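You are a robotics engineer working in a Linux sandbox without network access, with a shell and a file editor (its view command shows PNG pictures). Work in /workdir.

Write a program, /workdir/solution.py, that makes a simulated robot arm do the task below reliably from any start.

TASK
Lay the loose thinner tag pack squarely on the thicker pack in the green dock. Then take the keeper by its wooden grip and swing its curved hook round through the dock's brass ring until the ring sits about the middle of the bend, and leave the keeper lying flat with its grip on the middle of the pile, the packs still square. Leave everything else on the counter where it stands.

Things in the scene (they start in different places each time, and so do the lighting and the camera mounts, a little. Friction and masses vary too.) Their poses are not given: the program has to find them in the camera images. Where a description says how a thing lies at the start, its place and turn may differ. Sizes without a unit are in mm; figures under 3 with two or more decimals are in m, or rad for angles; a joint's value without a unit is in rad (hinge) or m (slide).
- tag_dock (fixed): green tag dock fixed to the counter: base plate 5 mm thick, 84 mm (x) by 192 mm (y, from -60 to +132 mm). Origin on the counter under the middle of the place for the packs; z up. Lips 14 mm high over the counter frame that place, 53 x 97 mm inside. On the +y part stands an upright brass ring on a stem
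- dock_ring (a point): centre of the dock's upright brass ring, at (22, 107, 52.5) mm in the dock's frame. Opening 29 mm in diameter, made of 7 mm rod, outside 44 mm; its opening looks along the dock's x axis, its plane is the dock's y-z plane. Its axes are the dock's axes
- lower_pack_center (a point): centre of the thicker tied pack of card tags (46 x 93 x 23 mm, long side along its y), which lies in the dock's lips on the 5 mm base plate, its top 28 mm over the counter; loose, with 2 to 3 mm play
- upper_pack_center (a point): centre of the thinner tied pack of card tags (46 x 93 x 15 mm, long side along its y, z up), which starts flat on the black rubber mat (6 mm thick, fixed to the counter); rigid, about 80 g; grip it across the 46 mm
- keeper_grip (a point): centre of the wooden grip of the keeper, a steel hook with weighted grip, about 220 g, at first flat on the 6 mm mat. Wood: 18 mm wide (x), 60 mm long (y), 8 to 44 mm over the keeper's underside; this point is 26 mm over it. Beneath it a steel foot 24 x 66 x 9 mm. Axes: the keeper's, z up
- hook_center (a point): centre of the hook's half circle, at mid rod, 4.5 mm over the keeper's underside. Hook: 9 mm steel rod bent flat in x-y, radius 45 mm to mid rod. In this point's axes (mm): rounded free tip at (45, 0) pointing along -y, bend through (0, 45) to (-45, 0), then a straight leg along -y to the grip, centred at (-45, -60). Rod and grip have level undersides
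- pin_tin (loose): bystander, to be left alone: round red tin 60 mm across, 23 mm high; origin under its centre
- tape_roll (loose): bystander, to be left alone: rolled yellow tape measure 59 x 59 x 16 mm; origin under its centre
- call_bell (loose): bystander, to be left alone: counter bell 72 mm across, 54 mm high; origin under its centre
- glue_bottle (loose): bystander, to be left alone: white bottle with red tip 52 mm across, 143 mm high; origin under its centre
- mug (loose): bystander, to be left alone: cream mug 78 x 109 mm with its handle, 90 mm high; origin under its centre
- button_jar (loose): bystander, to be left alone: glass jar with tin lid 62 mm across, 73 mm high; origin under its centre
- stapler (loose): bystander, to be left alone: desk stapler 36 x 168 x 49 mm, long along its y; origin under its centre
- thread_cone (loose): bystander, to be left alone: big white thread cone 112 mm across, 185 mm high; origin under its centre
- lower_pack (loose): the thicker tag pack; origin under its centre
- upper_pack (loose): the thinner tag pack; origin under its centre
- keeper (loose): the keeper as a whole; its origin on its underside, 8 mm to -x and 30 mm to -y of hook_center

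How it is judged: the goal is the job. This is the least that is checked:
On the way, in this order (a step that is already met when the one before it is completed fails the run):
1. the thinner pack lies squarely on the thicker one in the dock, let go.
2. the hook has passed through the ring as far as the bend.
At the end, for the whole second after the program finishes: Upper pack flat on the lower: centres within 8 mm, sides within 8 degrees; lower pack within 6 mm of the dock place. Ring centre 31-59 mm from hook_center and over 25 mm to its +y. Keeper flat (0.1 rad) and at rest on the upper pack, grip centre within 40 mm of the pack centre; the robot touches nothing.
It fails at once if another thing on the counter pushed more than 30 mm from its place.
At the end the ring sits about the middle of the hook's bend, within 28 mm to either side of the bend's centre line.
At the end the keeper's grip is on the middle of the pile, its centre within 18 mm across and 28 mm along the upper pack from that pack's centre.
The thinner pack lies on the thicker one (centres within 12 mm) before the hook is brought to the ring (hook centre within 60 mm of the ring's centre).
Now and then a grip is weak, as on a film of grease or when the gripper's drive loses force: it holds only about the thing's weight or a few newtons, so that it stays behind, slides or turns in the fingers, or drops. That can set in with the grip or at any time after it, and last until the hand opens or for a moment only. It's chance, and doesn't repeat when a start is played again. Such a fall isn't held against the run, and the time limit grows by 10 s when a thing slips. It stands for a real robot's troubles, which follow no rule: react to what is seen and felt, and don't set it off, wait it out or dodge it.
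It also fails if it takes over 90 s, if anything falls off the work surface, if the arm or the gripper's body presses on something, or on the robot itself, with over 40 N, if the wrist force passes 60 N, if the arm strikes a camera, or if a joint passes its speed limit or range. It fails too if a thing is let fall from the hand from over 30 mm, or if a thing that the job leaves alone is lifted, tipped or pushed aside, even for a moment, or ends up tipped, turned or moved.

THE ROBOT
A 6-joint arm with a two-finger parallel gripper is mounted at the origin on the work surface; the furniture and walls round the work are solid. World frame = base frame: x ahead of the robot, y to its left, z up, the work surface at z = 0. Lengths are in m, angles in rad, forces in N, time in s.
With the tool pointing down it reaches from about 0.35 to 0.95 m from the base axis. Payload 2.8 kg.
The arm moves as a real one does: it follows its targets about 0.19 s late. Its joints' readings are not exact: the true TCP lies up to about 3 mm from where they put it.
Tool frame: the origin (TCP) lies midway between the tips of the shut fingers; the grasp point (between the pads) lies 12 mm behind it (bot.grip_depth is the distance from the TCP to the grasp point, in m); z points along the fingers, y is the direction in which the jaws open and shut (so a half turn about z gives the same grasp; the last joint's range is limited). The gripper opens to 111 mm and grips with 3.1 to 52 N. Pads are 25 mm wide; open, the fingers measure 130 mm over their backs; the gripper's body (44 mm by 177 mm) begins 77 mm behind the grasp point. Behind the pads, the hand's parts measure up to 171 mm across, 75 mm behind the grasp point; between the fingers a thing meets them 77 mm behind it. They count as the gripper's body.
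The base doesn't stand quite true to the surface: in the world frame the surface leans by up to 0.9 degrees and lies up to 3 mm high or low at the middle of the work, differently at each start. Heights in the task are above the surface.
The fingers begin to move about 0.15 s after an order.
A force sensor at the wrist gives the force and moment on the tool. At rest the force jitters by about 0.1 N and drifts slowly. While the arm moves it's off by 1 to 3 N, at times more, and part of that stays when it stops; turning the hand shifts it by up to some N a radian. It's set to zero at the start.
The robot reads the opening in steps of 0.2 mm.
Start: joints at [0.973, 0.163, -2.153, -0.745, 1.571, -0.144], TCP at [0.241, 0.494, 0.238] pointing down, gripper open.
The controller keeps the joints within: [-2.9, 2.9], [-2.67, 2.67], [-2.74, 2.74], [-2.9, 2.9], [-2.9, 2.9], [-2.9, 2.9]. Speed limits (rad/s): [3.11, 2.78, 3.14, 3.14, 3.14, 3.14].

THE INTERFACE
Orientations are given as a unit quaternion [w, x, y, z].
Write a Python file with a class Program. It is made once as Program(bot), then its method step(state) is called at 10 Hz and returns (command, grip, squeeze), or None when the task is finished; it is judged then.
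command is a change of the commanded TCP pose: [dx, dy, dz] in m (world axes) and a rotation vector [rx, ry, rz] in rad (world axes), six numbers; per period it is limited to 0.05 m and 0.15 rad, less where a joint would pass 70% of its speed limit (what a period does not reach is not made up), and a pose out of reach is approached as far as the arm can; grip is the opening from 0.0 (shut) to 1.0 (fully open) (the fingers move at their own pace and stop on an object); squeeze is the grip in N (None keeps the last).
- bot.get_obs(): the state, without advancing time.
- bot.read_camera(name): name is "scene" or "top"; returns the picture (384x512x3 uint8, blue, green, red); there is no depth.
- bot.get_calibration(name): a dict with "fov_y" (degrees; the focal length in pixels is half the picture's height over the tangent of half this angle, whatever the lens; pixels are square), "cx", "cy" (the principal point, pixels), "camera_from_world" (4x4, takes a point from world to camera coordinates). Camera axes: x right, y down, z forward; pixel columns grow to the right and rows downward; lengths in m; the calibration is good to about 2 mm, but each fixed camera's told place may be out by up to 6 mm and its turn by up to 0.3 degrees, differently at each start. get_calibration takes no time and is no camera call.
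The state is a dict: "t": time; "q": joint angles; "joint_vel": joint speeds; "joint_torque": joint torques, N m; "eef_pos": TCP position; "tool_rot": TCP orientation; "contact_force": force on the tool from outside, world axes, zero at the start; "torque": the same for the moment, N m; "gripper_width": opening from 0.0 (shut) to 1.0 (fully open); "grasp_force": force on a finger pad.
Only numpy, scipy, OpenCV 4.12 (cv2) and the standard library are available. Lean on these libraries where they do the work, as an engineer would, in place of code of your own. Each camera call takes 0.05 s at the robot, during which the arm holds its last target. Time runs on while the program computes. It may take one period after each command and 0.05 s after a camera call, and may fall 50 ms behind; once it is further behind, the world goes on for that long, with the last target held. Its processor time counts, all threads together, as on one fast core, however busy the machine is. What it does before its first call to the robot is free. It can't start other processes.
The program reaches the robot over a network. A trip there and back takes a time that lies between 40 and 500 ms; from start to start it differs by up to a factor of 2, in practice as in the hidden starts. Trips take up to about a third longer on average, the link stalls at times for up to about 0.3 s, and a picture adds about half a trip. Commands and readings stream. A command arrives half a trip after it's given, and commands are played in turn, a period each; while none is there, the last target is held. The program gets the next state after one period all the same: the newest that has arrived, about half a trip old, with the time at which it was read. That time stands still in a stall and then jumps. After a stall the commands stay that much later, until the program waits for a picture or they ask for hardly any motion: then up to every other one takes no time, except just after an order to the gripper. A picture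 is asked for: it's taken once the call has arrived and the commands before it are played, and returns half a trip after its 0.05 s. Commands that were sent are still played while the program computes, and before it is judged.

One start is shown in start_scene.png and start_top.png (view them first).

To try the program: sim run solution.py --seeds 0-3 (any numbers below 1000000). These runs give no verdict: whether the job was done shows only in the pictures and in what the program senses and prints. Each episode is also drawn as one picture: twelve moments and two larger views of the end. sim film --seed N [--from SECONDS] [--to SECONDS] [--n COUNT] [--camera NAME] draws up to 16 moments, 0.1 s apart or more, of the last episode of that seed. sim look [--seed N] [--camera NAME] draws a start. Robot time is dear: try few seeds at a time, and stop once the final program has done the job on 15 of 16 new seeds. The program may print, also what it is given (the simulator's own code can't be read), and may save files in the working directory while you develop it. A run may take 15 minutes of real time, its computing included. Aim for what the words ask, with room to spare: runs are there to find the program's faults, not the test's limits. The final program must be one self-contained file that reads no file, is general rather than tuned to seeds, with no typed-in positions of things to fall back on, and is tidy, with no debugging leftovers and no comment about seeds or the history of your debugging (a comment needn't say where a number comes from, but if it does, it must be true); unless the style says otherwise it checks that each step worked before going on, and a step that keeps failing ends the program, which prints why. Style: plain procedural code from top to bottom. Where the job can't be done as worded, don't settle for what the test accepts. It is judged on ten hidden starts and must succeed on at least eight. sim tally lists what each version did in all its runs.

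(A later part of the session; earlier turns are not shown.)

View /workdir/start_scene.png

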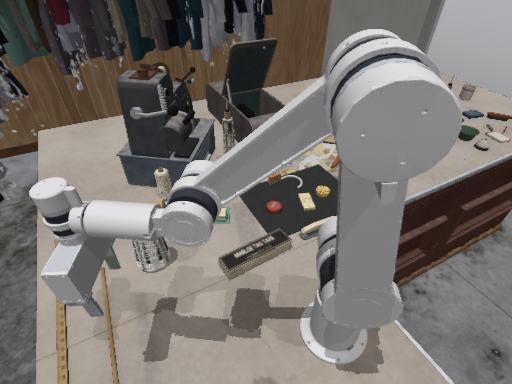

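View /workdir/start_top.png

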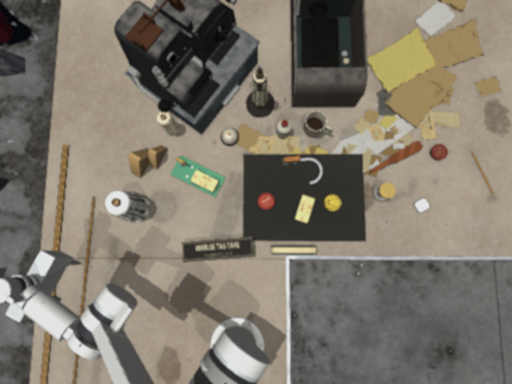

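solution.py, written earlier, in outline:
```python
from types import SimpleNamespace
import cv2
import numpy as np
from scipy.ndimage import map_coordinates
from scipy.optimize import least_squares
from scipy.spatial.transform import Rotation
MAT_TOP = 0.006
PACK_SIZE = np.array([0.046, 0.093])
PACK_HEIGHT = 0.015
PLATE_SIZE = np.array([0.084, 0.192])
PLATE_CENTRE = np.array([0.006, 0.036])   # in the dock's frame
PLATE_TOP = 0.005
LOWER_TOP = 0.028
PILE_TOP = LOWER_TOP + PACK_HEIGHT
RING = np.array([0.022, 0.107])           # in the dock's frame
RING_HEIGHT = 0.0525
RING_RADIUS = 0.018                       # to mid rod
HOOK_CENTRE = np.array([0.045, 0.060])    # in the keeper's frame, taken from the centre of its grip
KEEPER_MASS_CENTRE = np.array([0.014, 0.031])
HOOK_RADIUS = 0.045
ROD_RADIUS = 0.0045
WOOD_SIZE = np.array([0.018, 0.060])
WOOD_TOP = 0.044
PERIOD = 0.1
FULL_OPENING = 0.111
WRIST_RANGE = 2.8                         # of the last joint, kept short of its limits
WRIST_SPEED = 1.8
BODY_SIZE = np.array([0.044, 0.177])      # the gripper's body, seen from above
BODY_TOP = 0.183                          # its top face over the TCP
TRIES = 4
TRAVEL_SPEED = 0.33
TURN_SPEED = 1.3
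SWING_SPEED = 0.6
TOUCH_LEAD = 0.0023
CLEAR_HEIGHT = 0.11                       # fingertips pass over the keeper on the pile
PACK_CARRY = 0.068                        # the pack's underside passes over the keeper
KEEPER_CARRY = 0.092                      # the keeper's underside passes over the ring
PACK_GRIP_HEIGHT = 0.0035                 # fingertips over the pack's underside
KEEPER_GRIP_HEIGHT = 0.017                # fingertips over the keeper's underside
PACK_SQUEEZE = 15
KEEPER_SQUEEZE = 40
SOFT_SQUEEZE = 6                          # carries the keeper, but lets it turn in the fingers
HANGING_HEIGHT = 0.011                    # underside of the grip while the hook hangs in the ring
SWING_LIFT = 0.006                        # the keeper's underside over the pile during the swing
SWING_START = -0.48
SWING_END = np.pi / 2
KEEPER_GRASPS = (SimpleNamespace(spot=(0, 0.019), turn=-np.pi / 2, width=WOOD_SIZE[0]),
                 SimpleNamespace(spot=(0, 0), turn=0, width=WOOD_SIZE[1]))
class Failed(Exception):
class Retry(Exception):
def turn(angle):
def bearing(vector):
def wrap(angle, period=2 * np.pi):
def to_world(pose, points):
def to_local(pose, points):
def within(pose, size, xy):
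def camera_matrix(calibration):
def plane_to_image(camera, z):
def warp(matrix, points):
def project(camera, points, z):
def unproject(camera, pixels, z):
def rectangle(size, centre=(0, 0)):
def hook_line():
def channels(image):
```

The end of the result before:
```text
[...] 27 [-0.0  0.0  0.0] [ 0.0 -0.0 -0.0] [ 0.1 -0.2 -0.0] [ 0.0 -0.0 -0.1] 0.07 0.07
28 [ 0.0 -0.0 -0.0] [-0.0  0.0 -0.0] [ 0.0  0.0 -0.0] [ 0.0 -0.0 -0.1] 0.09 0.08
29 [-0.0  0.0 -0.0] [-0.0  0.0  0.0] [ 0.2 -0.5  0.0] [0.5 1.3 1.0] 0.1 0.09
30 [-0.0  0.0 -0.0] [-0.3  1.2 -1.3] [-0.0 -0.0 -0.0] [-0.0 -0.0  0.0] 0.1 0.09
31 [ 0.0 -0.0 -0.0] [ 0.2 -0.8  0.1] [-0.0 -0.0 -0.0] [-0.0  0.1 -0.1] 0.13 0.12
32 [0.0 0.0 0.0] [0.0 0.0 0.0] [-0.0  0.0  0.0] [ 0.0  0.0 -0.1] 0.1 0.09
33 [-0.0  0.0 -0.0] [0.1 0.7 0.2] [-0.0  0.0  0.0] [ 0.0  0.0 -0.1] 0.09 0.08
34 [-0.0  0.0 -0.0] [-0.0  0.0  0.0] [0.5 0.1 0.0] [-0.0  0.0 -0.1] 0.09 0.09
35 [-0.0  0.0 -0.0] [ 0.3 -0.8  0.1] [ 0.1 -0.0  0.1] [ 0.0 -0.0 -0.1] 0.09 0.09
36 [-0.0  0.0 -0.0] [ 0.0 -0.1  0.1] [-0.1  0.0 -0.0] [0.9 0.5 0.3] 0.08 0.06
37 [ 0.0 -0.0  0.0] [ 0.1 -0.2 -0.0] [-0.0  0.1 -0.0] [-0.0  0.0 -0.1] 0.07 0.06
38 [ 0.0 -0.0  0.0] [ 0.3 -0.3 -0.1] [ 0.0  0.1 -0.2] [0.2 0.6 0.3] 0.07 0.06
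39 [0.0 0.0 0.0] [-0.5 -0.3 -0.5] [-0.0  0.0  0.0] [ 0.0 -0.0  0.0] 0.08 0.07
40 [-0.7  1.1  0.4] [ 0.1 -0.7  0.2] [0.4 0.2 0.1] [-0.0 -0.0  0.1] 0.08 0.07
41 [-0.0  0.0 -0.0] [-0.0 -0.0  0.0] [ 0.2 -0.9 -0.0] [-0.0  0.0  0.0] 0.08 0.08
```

```bash
cd /workdir && rm -f old_solution.py && ls faults.json 2>/dev/null; sim run solution.py --seeds 45; sim run solution.py --seeds 100-103
```

```text
seed 45: ran (51.86 s, 0.15 s of it while the program computed)
  peaks (forces smoothed over 0.04 s; joint_speed as a share of its limit): {'wrist_N': 25.44, 'joint_speed': 0.35}
  printed:
    Done.
seed 45 drawn, picture: /workdir/pics/film_52_45.png
1 run
seed 100: ran (53.23 s, 0.21 s of it while the program computed)
  peaks (forces smoothed over 0.04 s; joint_speed as a share of its limit): {'wrist_N': 16.25, 'joint_speed': 0.36}
  printed:
    Done.
seed 101: ran (51.79 s, 0.19 s of it while the program computed)
  peaks (forces smoothed over 0.04 s; joint_speed as a share of its limit): {'wrist_N': 13.89, 'joint_speed': 0.46}
  printed:
    Done.
seed 102: ran (51.53 s, 0.2 s of it while the program computed)
  peaks (forces smoothed over 0.04 s; joint_speed as a share of its limit): {'wrist_N': 32.91, 'joint_speed': 0.53}
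  printed:
    Done.
seed 103: ran (50.06 s, 0.21 s of it while the program computed)
  peaks (forces smoothed over 0.04 s; joint_speed as a share of its limit): {'wrist_N': 28.93, 'joint_speed': 0.39}
  printed:
    Done.
seed 100 drawn, picture: /workdir/pics/film_56_100.png
seed 101 drawn, picture: /workdir/pics/film_56_101.png
seed 102 drawn, picture: /workdir/pics/film_56_102.png
seed 103 drawn, picture: /workdir/pics/film_56_103.png
4 run
```

View /workdir/pics/film_52_45.png

```bash
cd /workdir && python3 -c "
import cv2;print(cv2.imread('pics/film_52_45.png').shape)"
```

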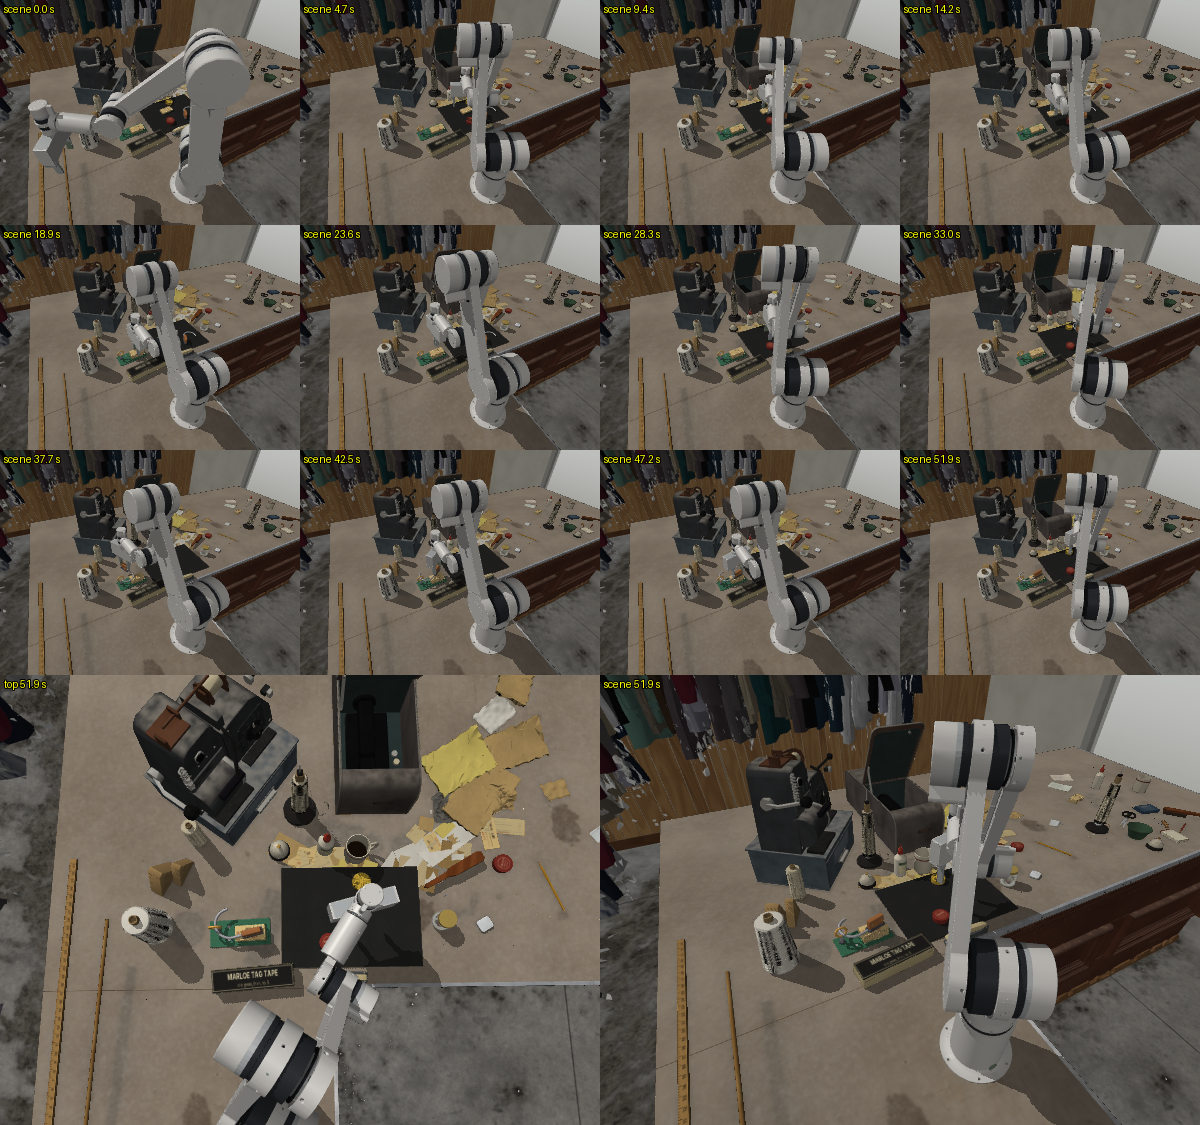

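```text
(1125, 1200, 3)
```

```bash
cd /workdir && sim run solution.py --seeds 104-107 | grep -v drawn
cat > ends.py <<'E'
import sys,glob,cv2,numpy as np
T=[]
for s in sys.argv[1:]:
    im=cv2.imread(sorted(glob.glob(f'pics/film_*_{s}.png'))[-1]); row=[]
    for v in (im[675:,:600],im[675:,600:]):
        m=cv2.inRange(cv2.cvtColor(v,cv2.COLOR_BGR2HSV),(60,90,50),(90,255,255)); m[:190]=0; m[:,480:]=0; m[:,:120]=0
        m=cv2.morphologyEx(m,cv2.MORPH_CLOSE,np.ones((15,15))); n,l,st,c=cv2.connectedComponentsWithStats(m); k=1+st[1:,4].argmax()
        x,y=int(st[k,0]+st[k,2]/2),int(st[k,1]+st[k,3]/2)-4
        row.append(cv2.resize(v[y-35:y+35,x-42:x+42],None,fx=5,fy=5,interpolation=cv2.INTER_CUBIC))
    z=np.hstack(row); cv2.putText(z,s,(5,25),0,.8,(0,255,255),2); T.append(z)
if len(T)%2: T.append(0*T[0])
cv2.imwrite('m1.png',np.vstack([np.hstack(T[i:i+2]) for i in range(0,len(T),2)]))
E
python3 ends.py 100 101 102 103 104 105 106 107
```

View /workdir/m1.png

```text
seed 104: ran (50.88 s, 0.14 s of it while the program computed)
  peaks (forces smoothed over 0.04 s; joint_speed as a share of its limit): {'wrist_N': 23.91, 'joint_speed': 0.47}
  printed:
    Done.
seed 105: stopped at 36.09 s: the arm or the gripper's body pressed on something with over 40 N (arm wrist2 on marking_machine_c0) (36.09 s, 0.09 s of it while the program computed)
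  peaks (forces smoothed over 0.04 s; joint_speed as a share of its limit): {'wrist_N': 27.53, 'joint_speed': 0.57}
seed 106: ran (48.68 s, 0.17 s of it while the program computed)
  peaks (forces smoothed over 0.04 s; joint_speed as a share of its limit): {'wrist_N': 20.93, 'joint_speed': 0.52}
  printed:
    Done.
seed 107: ran (61.5 s, 0.18 s of it while the program computed)
  peaks (forces smoothed over 0.04 s; joint_speed as a share of its limit): {'wrist_N': 26.62, 'joint_speed': 0.56}
  printed:
    Laying the pack: the thing slipped out of the fingers
    Done.
4 run
```

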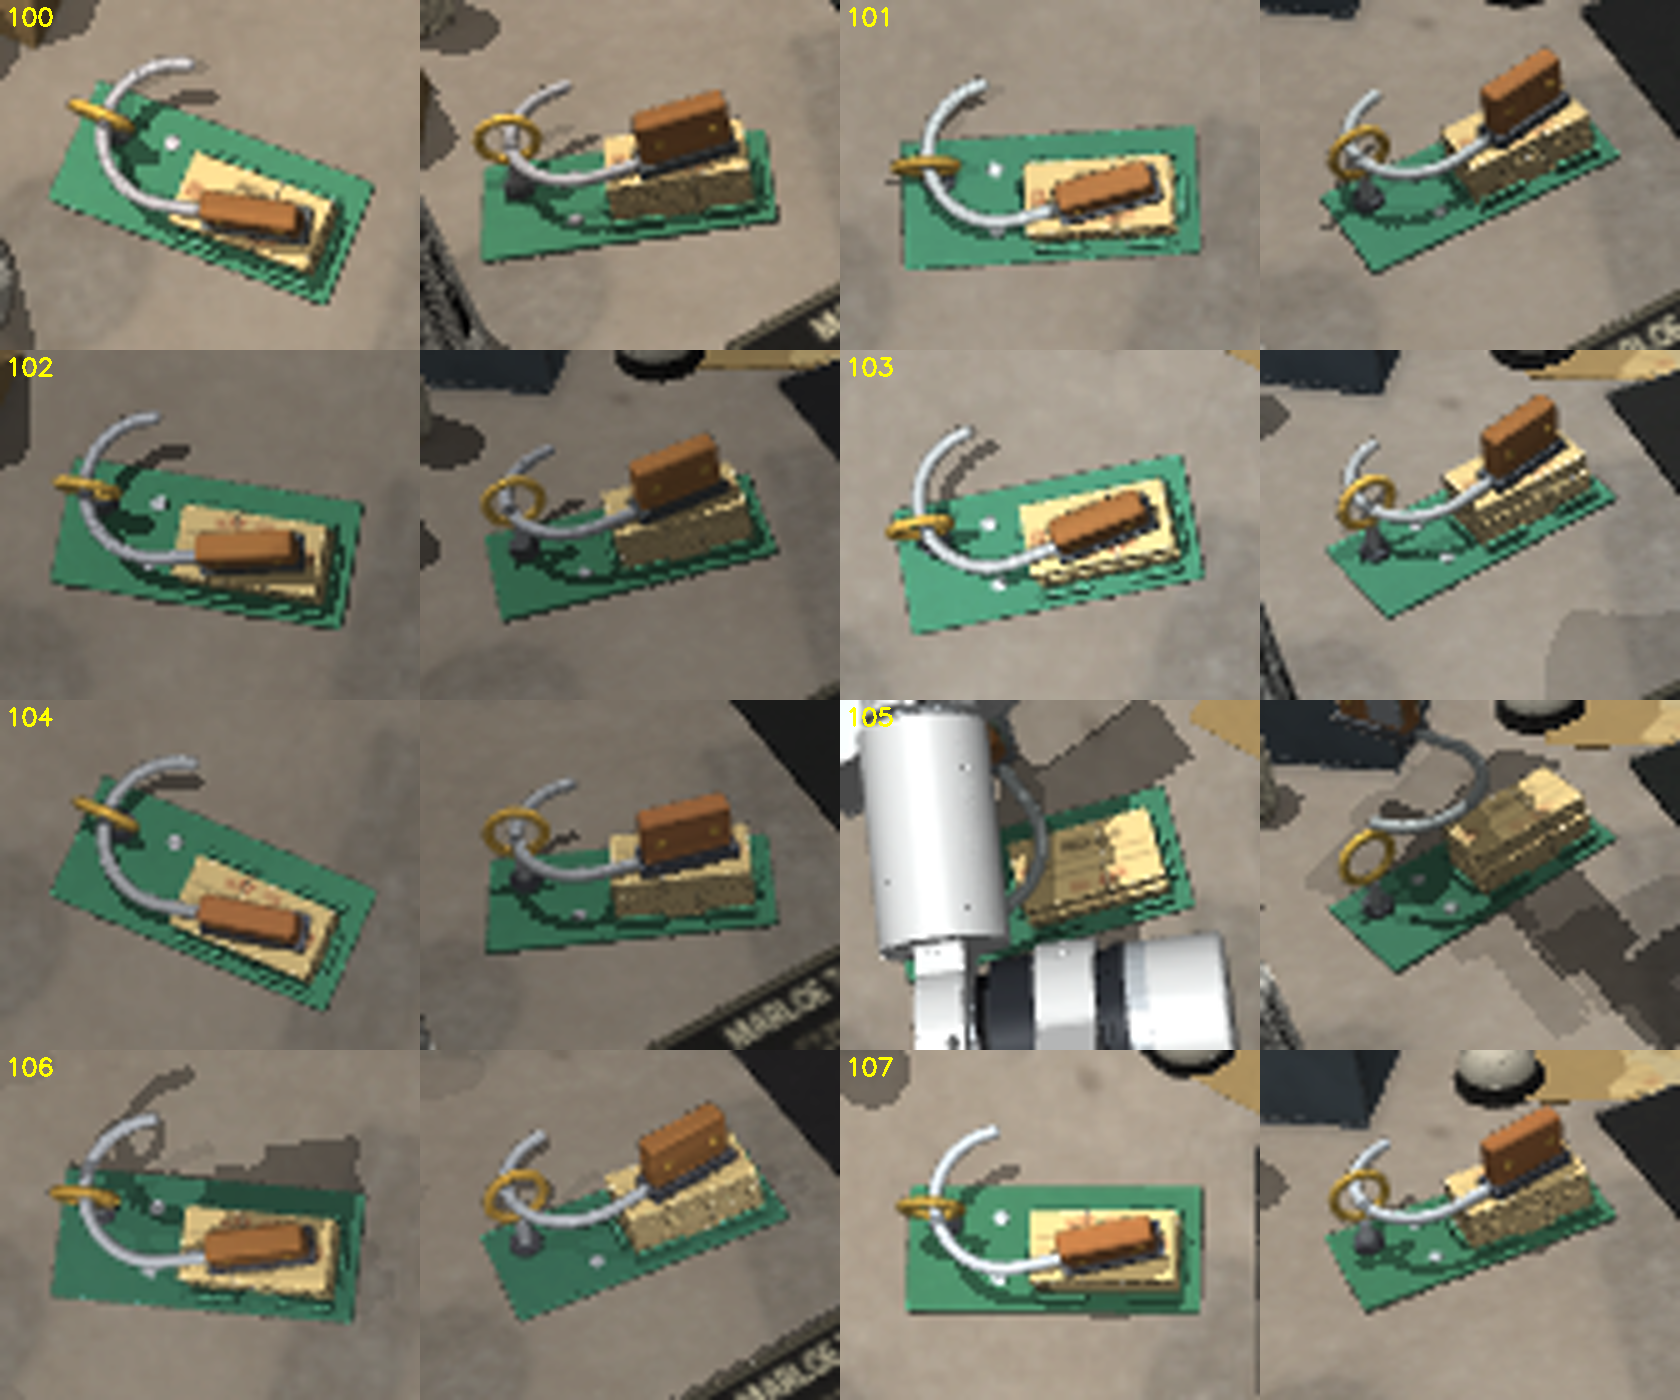

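```bash
cd /workdir && sim film --seed 105 --from 34.5 --to 36.1 --n 6 --camera top; ls -t pics | head -3
```

```bash
cd /workdir && cp $(ls pics/film_*_105.png | head -1) m2.png; ls pics/*105*; sim --help; sim look --help; sim film --help
```

View /workdir/m2.png

```text
picture: /workdir/pics/part_3_105.png
part_3_105.png
film_60_107.png
film_60_106.png
```

```text
pics/film_60_105.png
pics/part_3_105.png
usage: sim [-h] {run,look,film,tally} ...

positional arguments:
  {run,look,film,tally}

options:
  -h, --help            show this help message and exit
usage: sim look [-h] [--seed SEED] [--camera CAMERA]

options:
  -h, --help       show this help message and exit
  --seed SEED
  --camera CAMERA
usage: sim film [-h] [--seed SEED] [--from START] [--to STOP] [--n N]
                [--camera CAMERA]

options:
  -h, --help       show this help message and exit
  --seed SEED
  --from START
  --to STOP
  --n N
  --camera CAMERA
```

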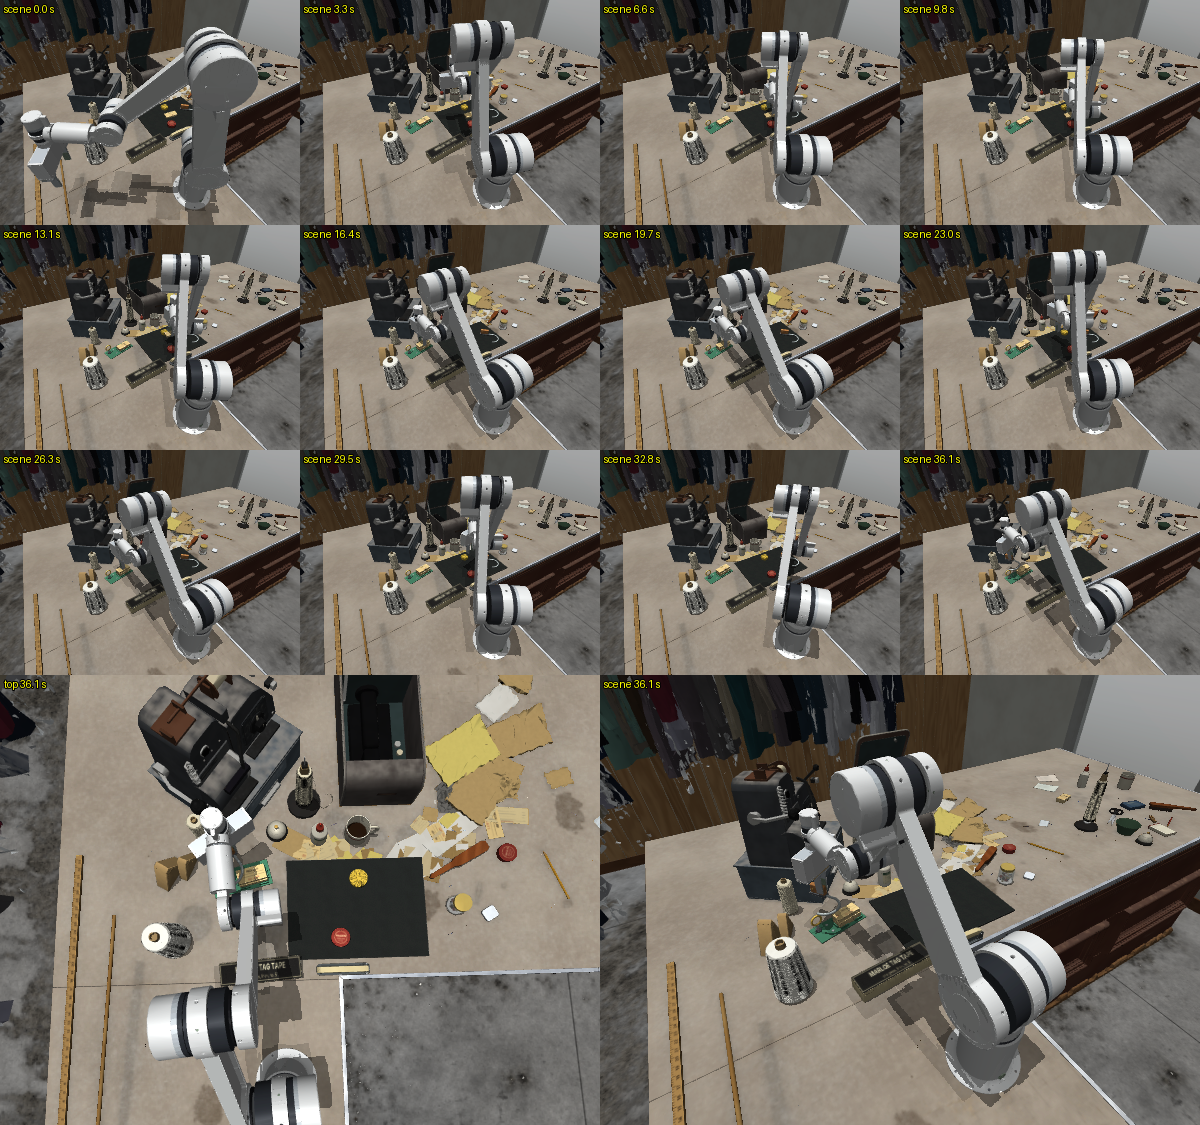

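View /workdir/pics/part_3_105.png

```bash
cd /workdir && cat probe.py; ls d; cat > t11.py <<'E'
import pickle,glob
from solution import *
np.set_printoptions(precision=3,suppress=True,linewidth=200)
ps=[pickle.load(open(f,'rb')) for f in sorted(glob.glob('d/p*.pkl'),key=lambda f:int(f[3:].split('_')[0]))]
fs=sorted(glob.glob('pics/look_*.png'),key=lambda f:int(f[10:-4]))[12:]
items=[(d['top'][0],d['ct']) for d in ps]+[(cv2.imread(f),ps[6]['ct']) for f in fs]
for i,(raw,c) in enumerate(items):
    P=camera_matrix(c); g=counter_gains(raw); im=balanced(raw,g); cell=describe(im,P,g)
    print(i,cell.dock,cell.mat,[to_world(keeper_at(cell.dock,a),(0,.019)) for a in (-.48,0,.5)])
for f in sorted(glob.glob('d/r*.pkl')):
    log,pics,ct,cs=pickle.load(open(f,'rb')); P=camera_matrix(ct); g=counter_gains(pics[0][1]); cell=describe(balanced(pics[0][1],g),P,g)
    p=np.array([l['eef_pos'] for l in log if l['hold'] and l['hold']!=.046 and l['eef_pos'][1]>.1]+[[0,0,0]])
    print(f,cell.dock,p[p[:,0].argmax()])
E
python3 t11.py
```

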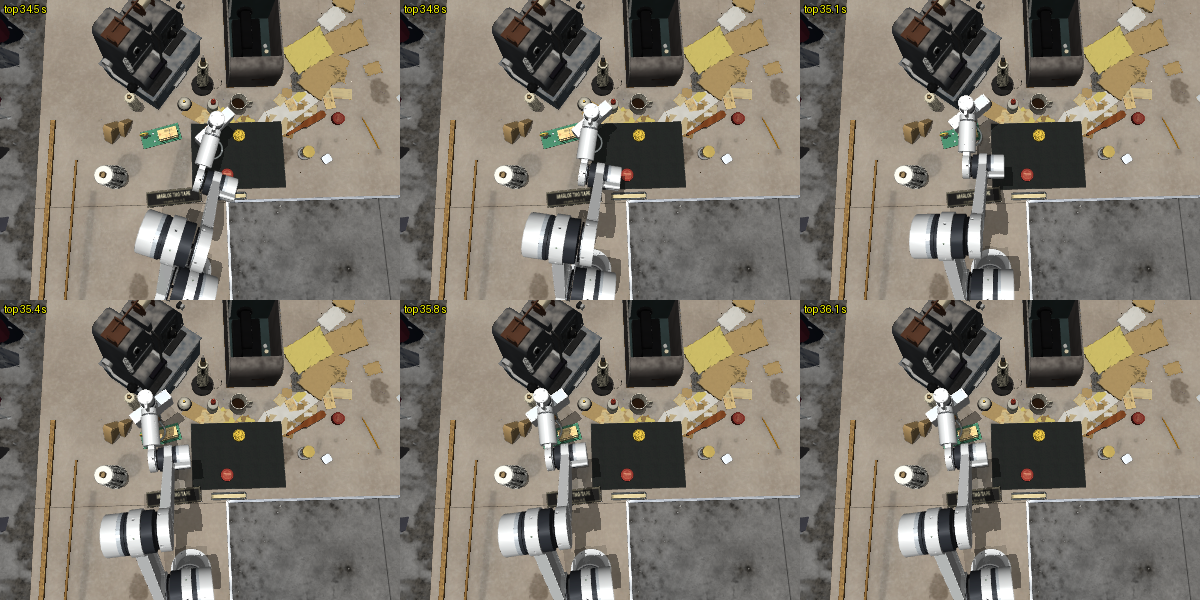

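```text
import numpy as np, pickle, time, glob
class Program:
    def __init__(s,bot): s.bot=bot
    def step(s,st):
        b=s.bot
        d=dict(st=st,top=[b.read_camera('top') for _ in range(2)],scene=[b.read_camera('scene')],ct=b.get_calibration('top'),cs=b.get_calibration('scene'))
        n=len(glob.glob('/workdir/d/p*.pkl'))
        pickle.dump(d,open(f'/workdir/d/p{n}_{int(time.time()*1000)%100000}.pkl','wb'))
        return None
e1.pkl
p0_47813.pkl
p10_74271.pkl
p11_75427.pkl
p1_48637.pkl
p2_62254.pkl
p3_62653.pkl
p4_62931.pkl
p5_63636.pkl
p6_68645.pkl
p7_70541.pkl
p8_70621.pkl
p9_70781.pkl
r03160.pkl
r06226.pkl
r18309.pkl
r19946.pkl
r21086.pkl
r21362.pkl
r36286.pkl
r45570.pkl
r57354.pkl
r58943.pkl
r65653.pkl
r69283.pkl
r73174.pkl
r78453.pkl
r80148.pkl
r86060.pkl
r95431.pkl
r99155.pkl
r99817.pkl
0 [0.531 0.201 0.528] [ 0.514 -0.231  3.124] [array([0.576, 0.27 ]), array([0.577, 0.246]), array([0.566, 0.225])]
1 [ 0.535  0.087 -0.439] [ 0.523 -0.238  0.003] [array([0.618, 0.088]), array([0.599, 0.075]), array([0.575, 0.071])]
2 [0.522 0.087 0.378] [ 0.52  -0.244  3.129] [array([0.578, 0.148]), array([0.574, 0.125]), array([0.561, 0.105])]
3 [ 0.506  0.09  -0.37 ] [ 0.523 -0.236  3.112] [array([0.588, 0.097]), array([0.57 , 0.082]), array([0.547, 0.077])]
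4 [ 0.463  0.181 -0.484] [ 0.516 -0.236  3.111] [array([0.545, 0.179]), array([0.525, 0.166]), array([0.502, 0.163])]
5 [ 0.513  0.168 -0.224] [ 0.518 -0.236  3.122] [array([0.593, 0.187]), array([0.577, 0.169]), array([0.555, 0.161])]
6 [0.565 0.088 0.078] [ 0.521 -0.242  0.024] [array([0.637, 0.13 ]), array([0.626, 0.109]), array([0.608, 0.094])]
7 [0.563 0.185 0.67 ] [ 0.52  -0.241  3.116] [array([0.598, 0.26 ]), array([0.602, 0.236]), array([0.594, 0.214])]
8 [0.468 0.187 0.361] [ 0.525 -0.237  0.01 ] [array([0.525, 0.247]), array([0.521, 0.224]), array([0.507, 0.205])]
9 [0.498 0.14  0.011] [ 0.522 -0.237  3.129] [array([0.572, 0.177]), array([0.56 , 0.156]), array([0.541, 0.143])]
10 [ 0.555  0.101 -0.546] [ 0.519 -0.235  3.114] [array([0.637, 0.094]), array([0.616, 0.082]), array([0.593, 0.081])]
11 [ 0.443  0.142 -0.31 ] [ 0.51  -0.241  0.011] [array([0.525, 0.154]), array([0.507, 0.138]), array([0.484, 0.131])]
12 [0.61  0.1   0.357] [ 0.519 -0.23   0.024] [array([0.667, 0.16 ]), array([0.663, 0.137]), array([0.649, 0.118])]
13 [0.496 0.11  0.02 ] [ 0.489 -0.233  0.023] [array([0.57 , 0.148]), array([0.558, 0.127]), array([0.539, 0.114])]
14 [0.449 0.115 0.406] [ 0.494 -0.251  0.024] [array([0.503, 0.178]), array([0.5  , 0.154]), array([0.488, 0.135])]
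15 [ 0.484  0.193 -0.479] [ 0.515 -0.227  0.024] [array([0.567, 0.191]), array([0.547, 0.178]), array([0.523, 0.176])]
16 [0.504 0.076 0.026] [ 0.527 -0.262  0.024] [array([0.577, 0.115]), array([0.566, 0.094]), array([0.546, 0.08 ])]
17 [ 0.445  0.174 -0.168] [ 0.514 -0.233  0.024] [array([0.524, 0.197]), array([0.509, 0.179]), array([0.488, 0.169])]
18 [ 0.495  0.101 -0.113] [ 0.508 -0.242  0.024] [array([0.573, 0.129]), array([0.559, 0.11 ]), array([0.538, 0.099])]
19 [0.459 0.207 0.126] [ 0.521 -0.229  0.024] [array([0.528, 0.252]), array([0.519, 0.23 ]), array([0.501, 0.215])]
20 [0.476 0.193 0.117] [ 0.514 -0.229  0.024] [array([0.546, 0.238]), array([0.536, 0.216]), array([0.518, 0.201])]
21 [0.463 0.126 0.236] [ 0.494 -0.253  0.024] [array([0.527, 0.179]), array([0.52 , 0.156]), array([0.504, 0.139])]
22 [0.498 0.081 0.087] [ 0.52  -0.253  0.024] [array([0.569, 0.124]), array([0.559, 0.102]), array([0.541, 0.088])]
23 [ 0.531  0.107 -0.01 ] [ 0.516 -0.236  0.024] [array([0.606, 0.142]), array([0.594, 0.122]), array([0.574, 0.109])]
24 [ 0.438  0.17  -0.269] [ 0.51  -0.238  0.024] [array([0.519, 0.185]), array([0.502, 0.169]), array([0.48 , 0.161])]
25 [0.482 0.096 0.242] [ 0.49  -0.264  0.024] [array([0.545, 0.149]), array([0.538, 0.127]), array([0.522, 0.109])]
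26 [0.473 0.116 0.184] [ 0.531 -0.247  0.024] [array([0.539, 0.165]), array([0.532, 0.143]), array([0.515, 0.127])]
27 [0.519 0.128 0.422] [ 0.508 -0.244  0.023] [array([0.572, 0.191]), array([0.569, 0.167]), array([0.557, 0.148])]
28 [ 0.465  0.071 -0.058] [ 0.499 -0.264  0.024] [array([0.542, 0.103]), array([0.529, 0.083]), array([0.508, 0.071])]
29 [0.513 0.098 0.186] [ 0.499 -0.253  0.024] [array([0.58 , 0.147]), array([0.572, 0.125]), array([0.555, 0.108])]
30 [ 0.553  0.098 -0.017] [ 0.498 -0.26   0.024] [array([0.628, 0.133]), array([0.616, 0.113]), array([0.596, 0.1  ])]
31 [0.542 0.173 0.153] [ 0.527 -0.261  0.024] [array([0.61, 0.22]), array([0.601, 0.198]), array([0.584, 0.182])]
32 [ 0.52   0.089 -0.396] [ 0.502 -0.27   0.024] [array([0.602, 0.094]), array([0.584, 0.079]), array([0.56 , 0.075])]
33 [0.52  0.111 0.308] [ 0.488 -0.248  0.024] [array([0.58 , 0.168]), array([0.575, 0.145]), array([0.56 , 0.127])]
34 [0.48  0.164 0.432] [ 0.49  -0.244  0.024] [array([0.532, 0.228]), array([0.53 , 0.204]), array([0.517, 0.184])]
35 [0.523 0.063 0.345] [ 0.523 -0.249  0.024] [array([0.58 , 0.122]), array([0.576, 0.099]), array([0.562, 0.08 ])]
36 [0.51  0.136 0.429] [ 0.512 -0.259  0.024] [array([0.562, 0.2  ]), array([0.56 , 0.176]), array([0.547, 0.156])]
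37 [0.436 0.075 0.084] [ 0.499 -0.243  0.024] [array([0.507, 0.117]), array([0.497, 0.096]), array([0.478, 0.081])]
38 [0.55  0.056 0.143] [ 0.529 -0.262  0.024] [array([0.618, 0.103]), array([0.609, 0.081]), array([0.592, 0.065])]
39 [ 0.468  0.095 -0.692] [ 0.527 -0.264  0.024] [array([0.549, 0.076]), array([0.527, 0.067]), array([0.503, 0.07 ])]
40 [0.394 0.184 0.29 ] [ 0.501 -0.251  0.024] [array([0.455, 0.24 ]), array([0.45 , 0.217]), array([0.435, 0.199])]
41 [0.522 0.128 0.167] [ 0.497 -0.259  0.023] [array([0.589, 0.176]), array([0.581, 0.154]), array([0.564, 0.138])]
d/r03160.pkl [0.531 0.201 0.528] [0.596 0.244 0.066]
d/r06226.pkl [0.501 0.102 0.004] [0.579 0.107 0.109]
d/r18309.pkl [0.474 0.074 0.048] [0 0 0]
d/r19946.pkl [0.53  0.112 0.02 ] [0.598 0.144 0.087]
d/r21086.pkl [ 0.486  0.12  -0.744] [0.493 0.102 0.063]
d/r21362.pkl [ 0.53   0.104 -0.397] [0.621 0.113 0.085]
d/r36286.pkl [0.539 0.146 0.167] [0.606 0.195 0.092]
d/r45570.pkl [ 0.535  0.087 -0.439] [0 0 0]
d/r57354.pkl [ 0.463  0.181 -0.484] [0.569 0.175 0.089]
d/r58943.pkl [ 0.51   0.107 -0.143] [0.594 0.128 0.084]
d/r65653.pkl [ 0.506  0.09  -0.37 ] [0.502 0.103 0.067]
d/r69283.pkl [0.522 0.087 0.378] [0.576 0.15  0.09 ]
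d/r73174.pkl [0.535 0.13  0.406] [0.591 0.193 0.09 ]
d/r78453.pkl [ 0.488  0.176 -0.48 ] [0.569 0.177 0.092]
d/r80148.pkl [0.46  0.197 0.126] [0.527 0.116 0.115]
d/r86060.pkl [ 0.444  0.164 -0.17 ] [0.527 0.188 0.087]
d/r95431.pkl [0.492 0.138 0.222] [0.56  0.188 0.087]
d/r99155.pkl [0.478 0.127 0.394] [0.547 0.202 0.081]
d/r99817.pkl [0.623 0.082 0.321] [0.681 0.144 0.081]
```

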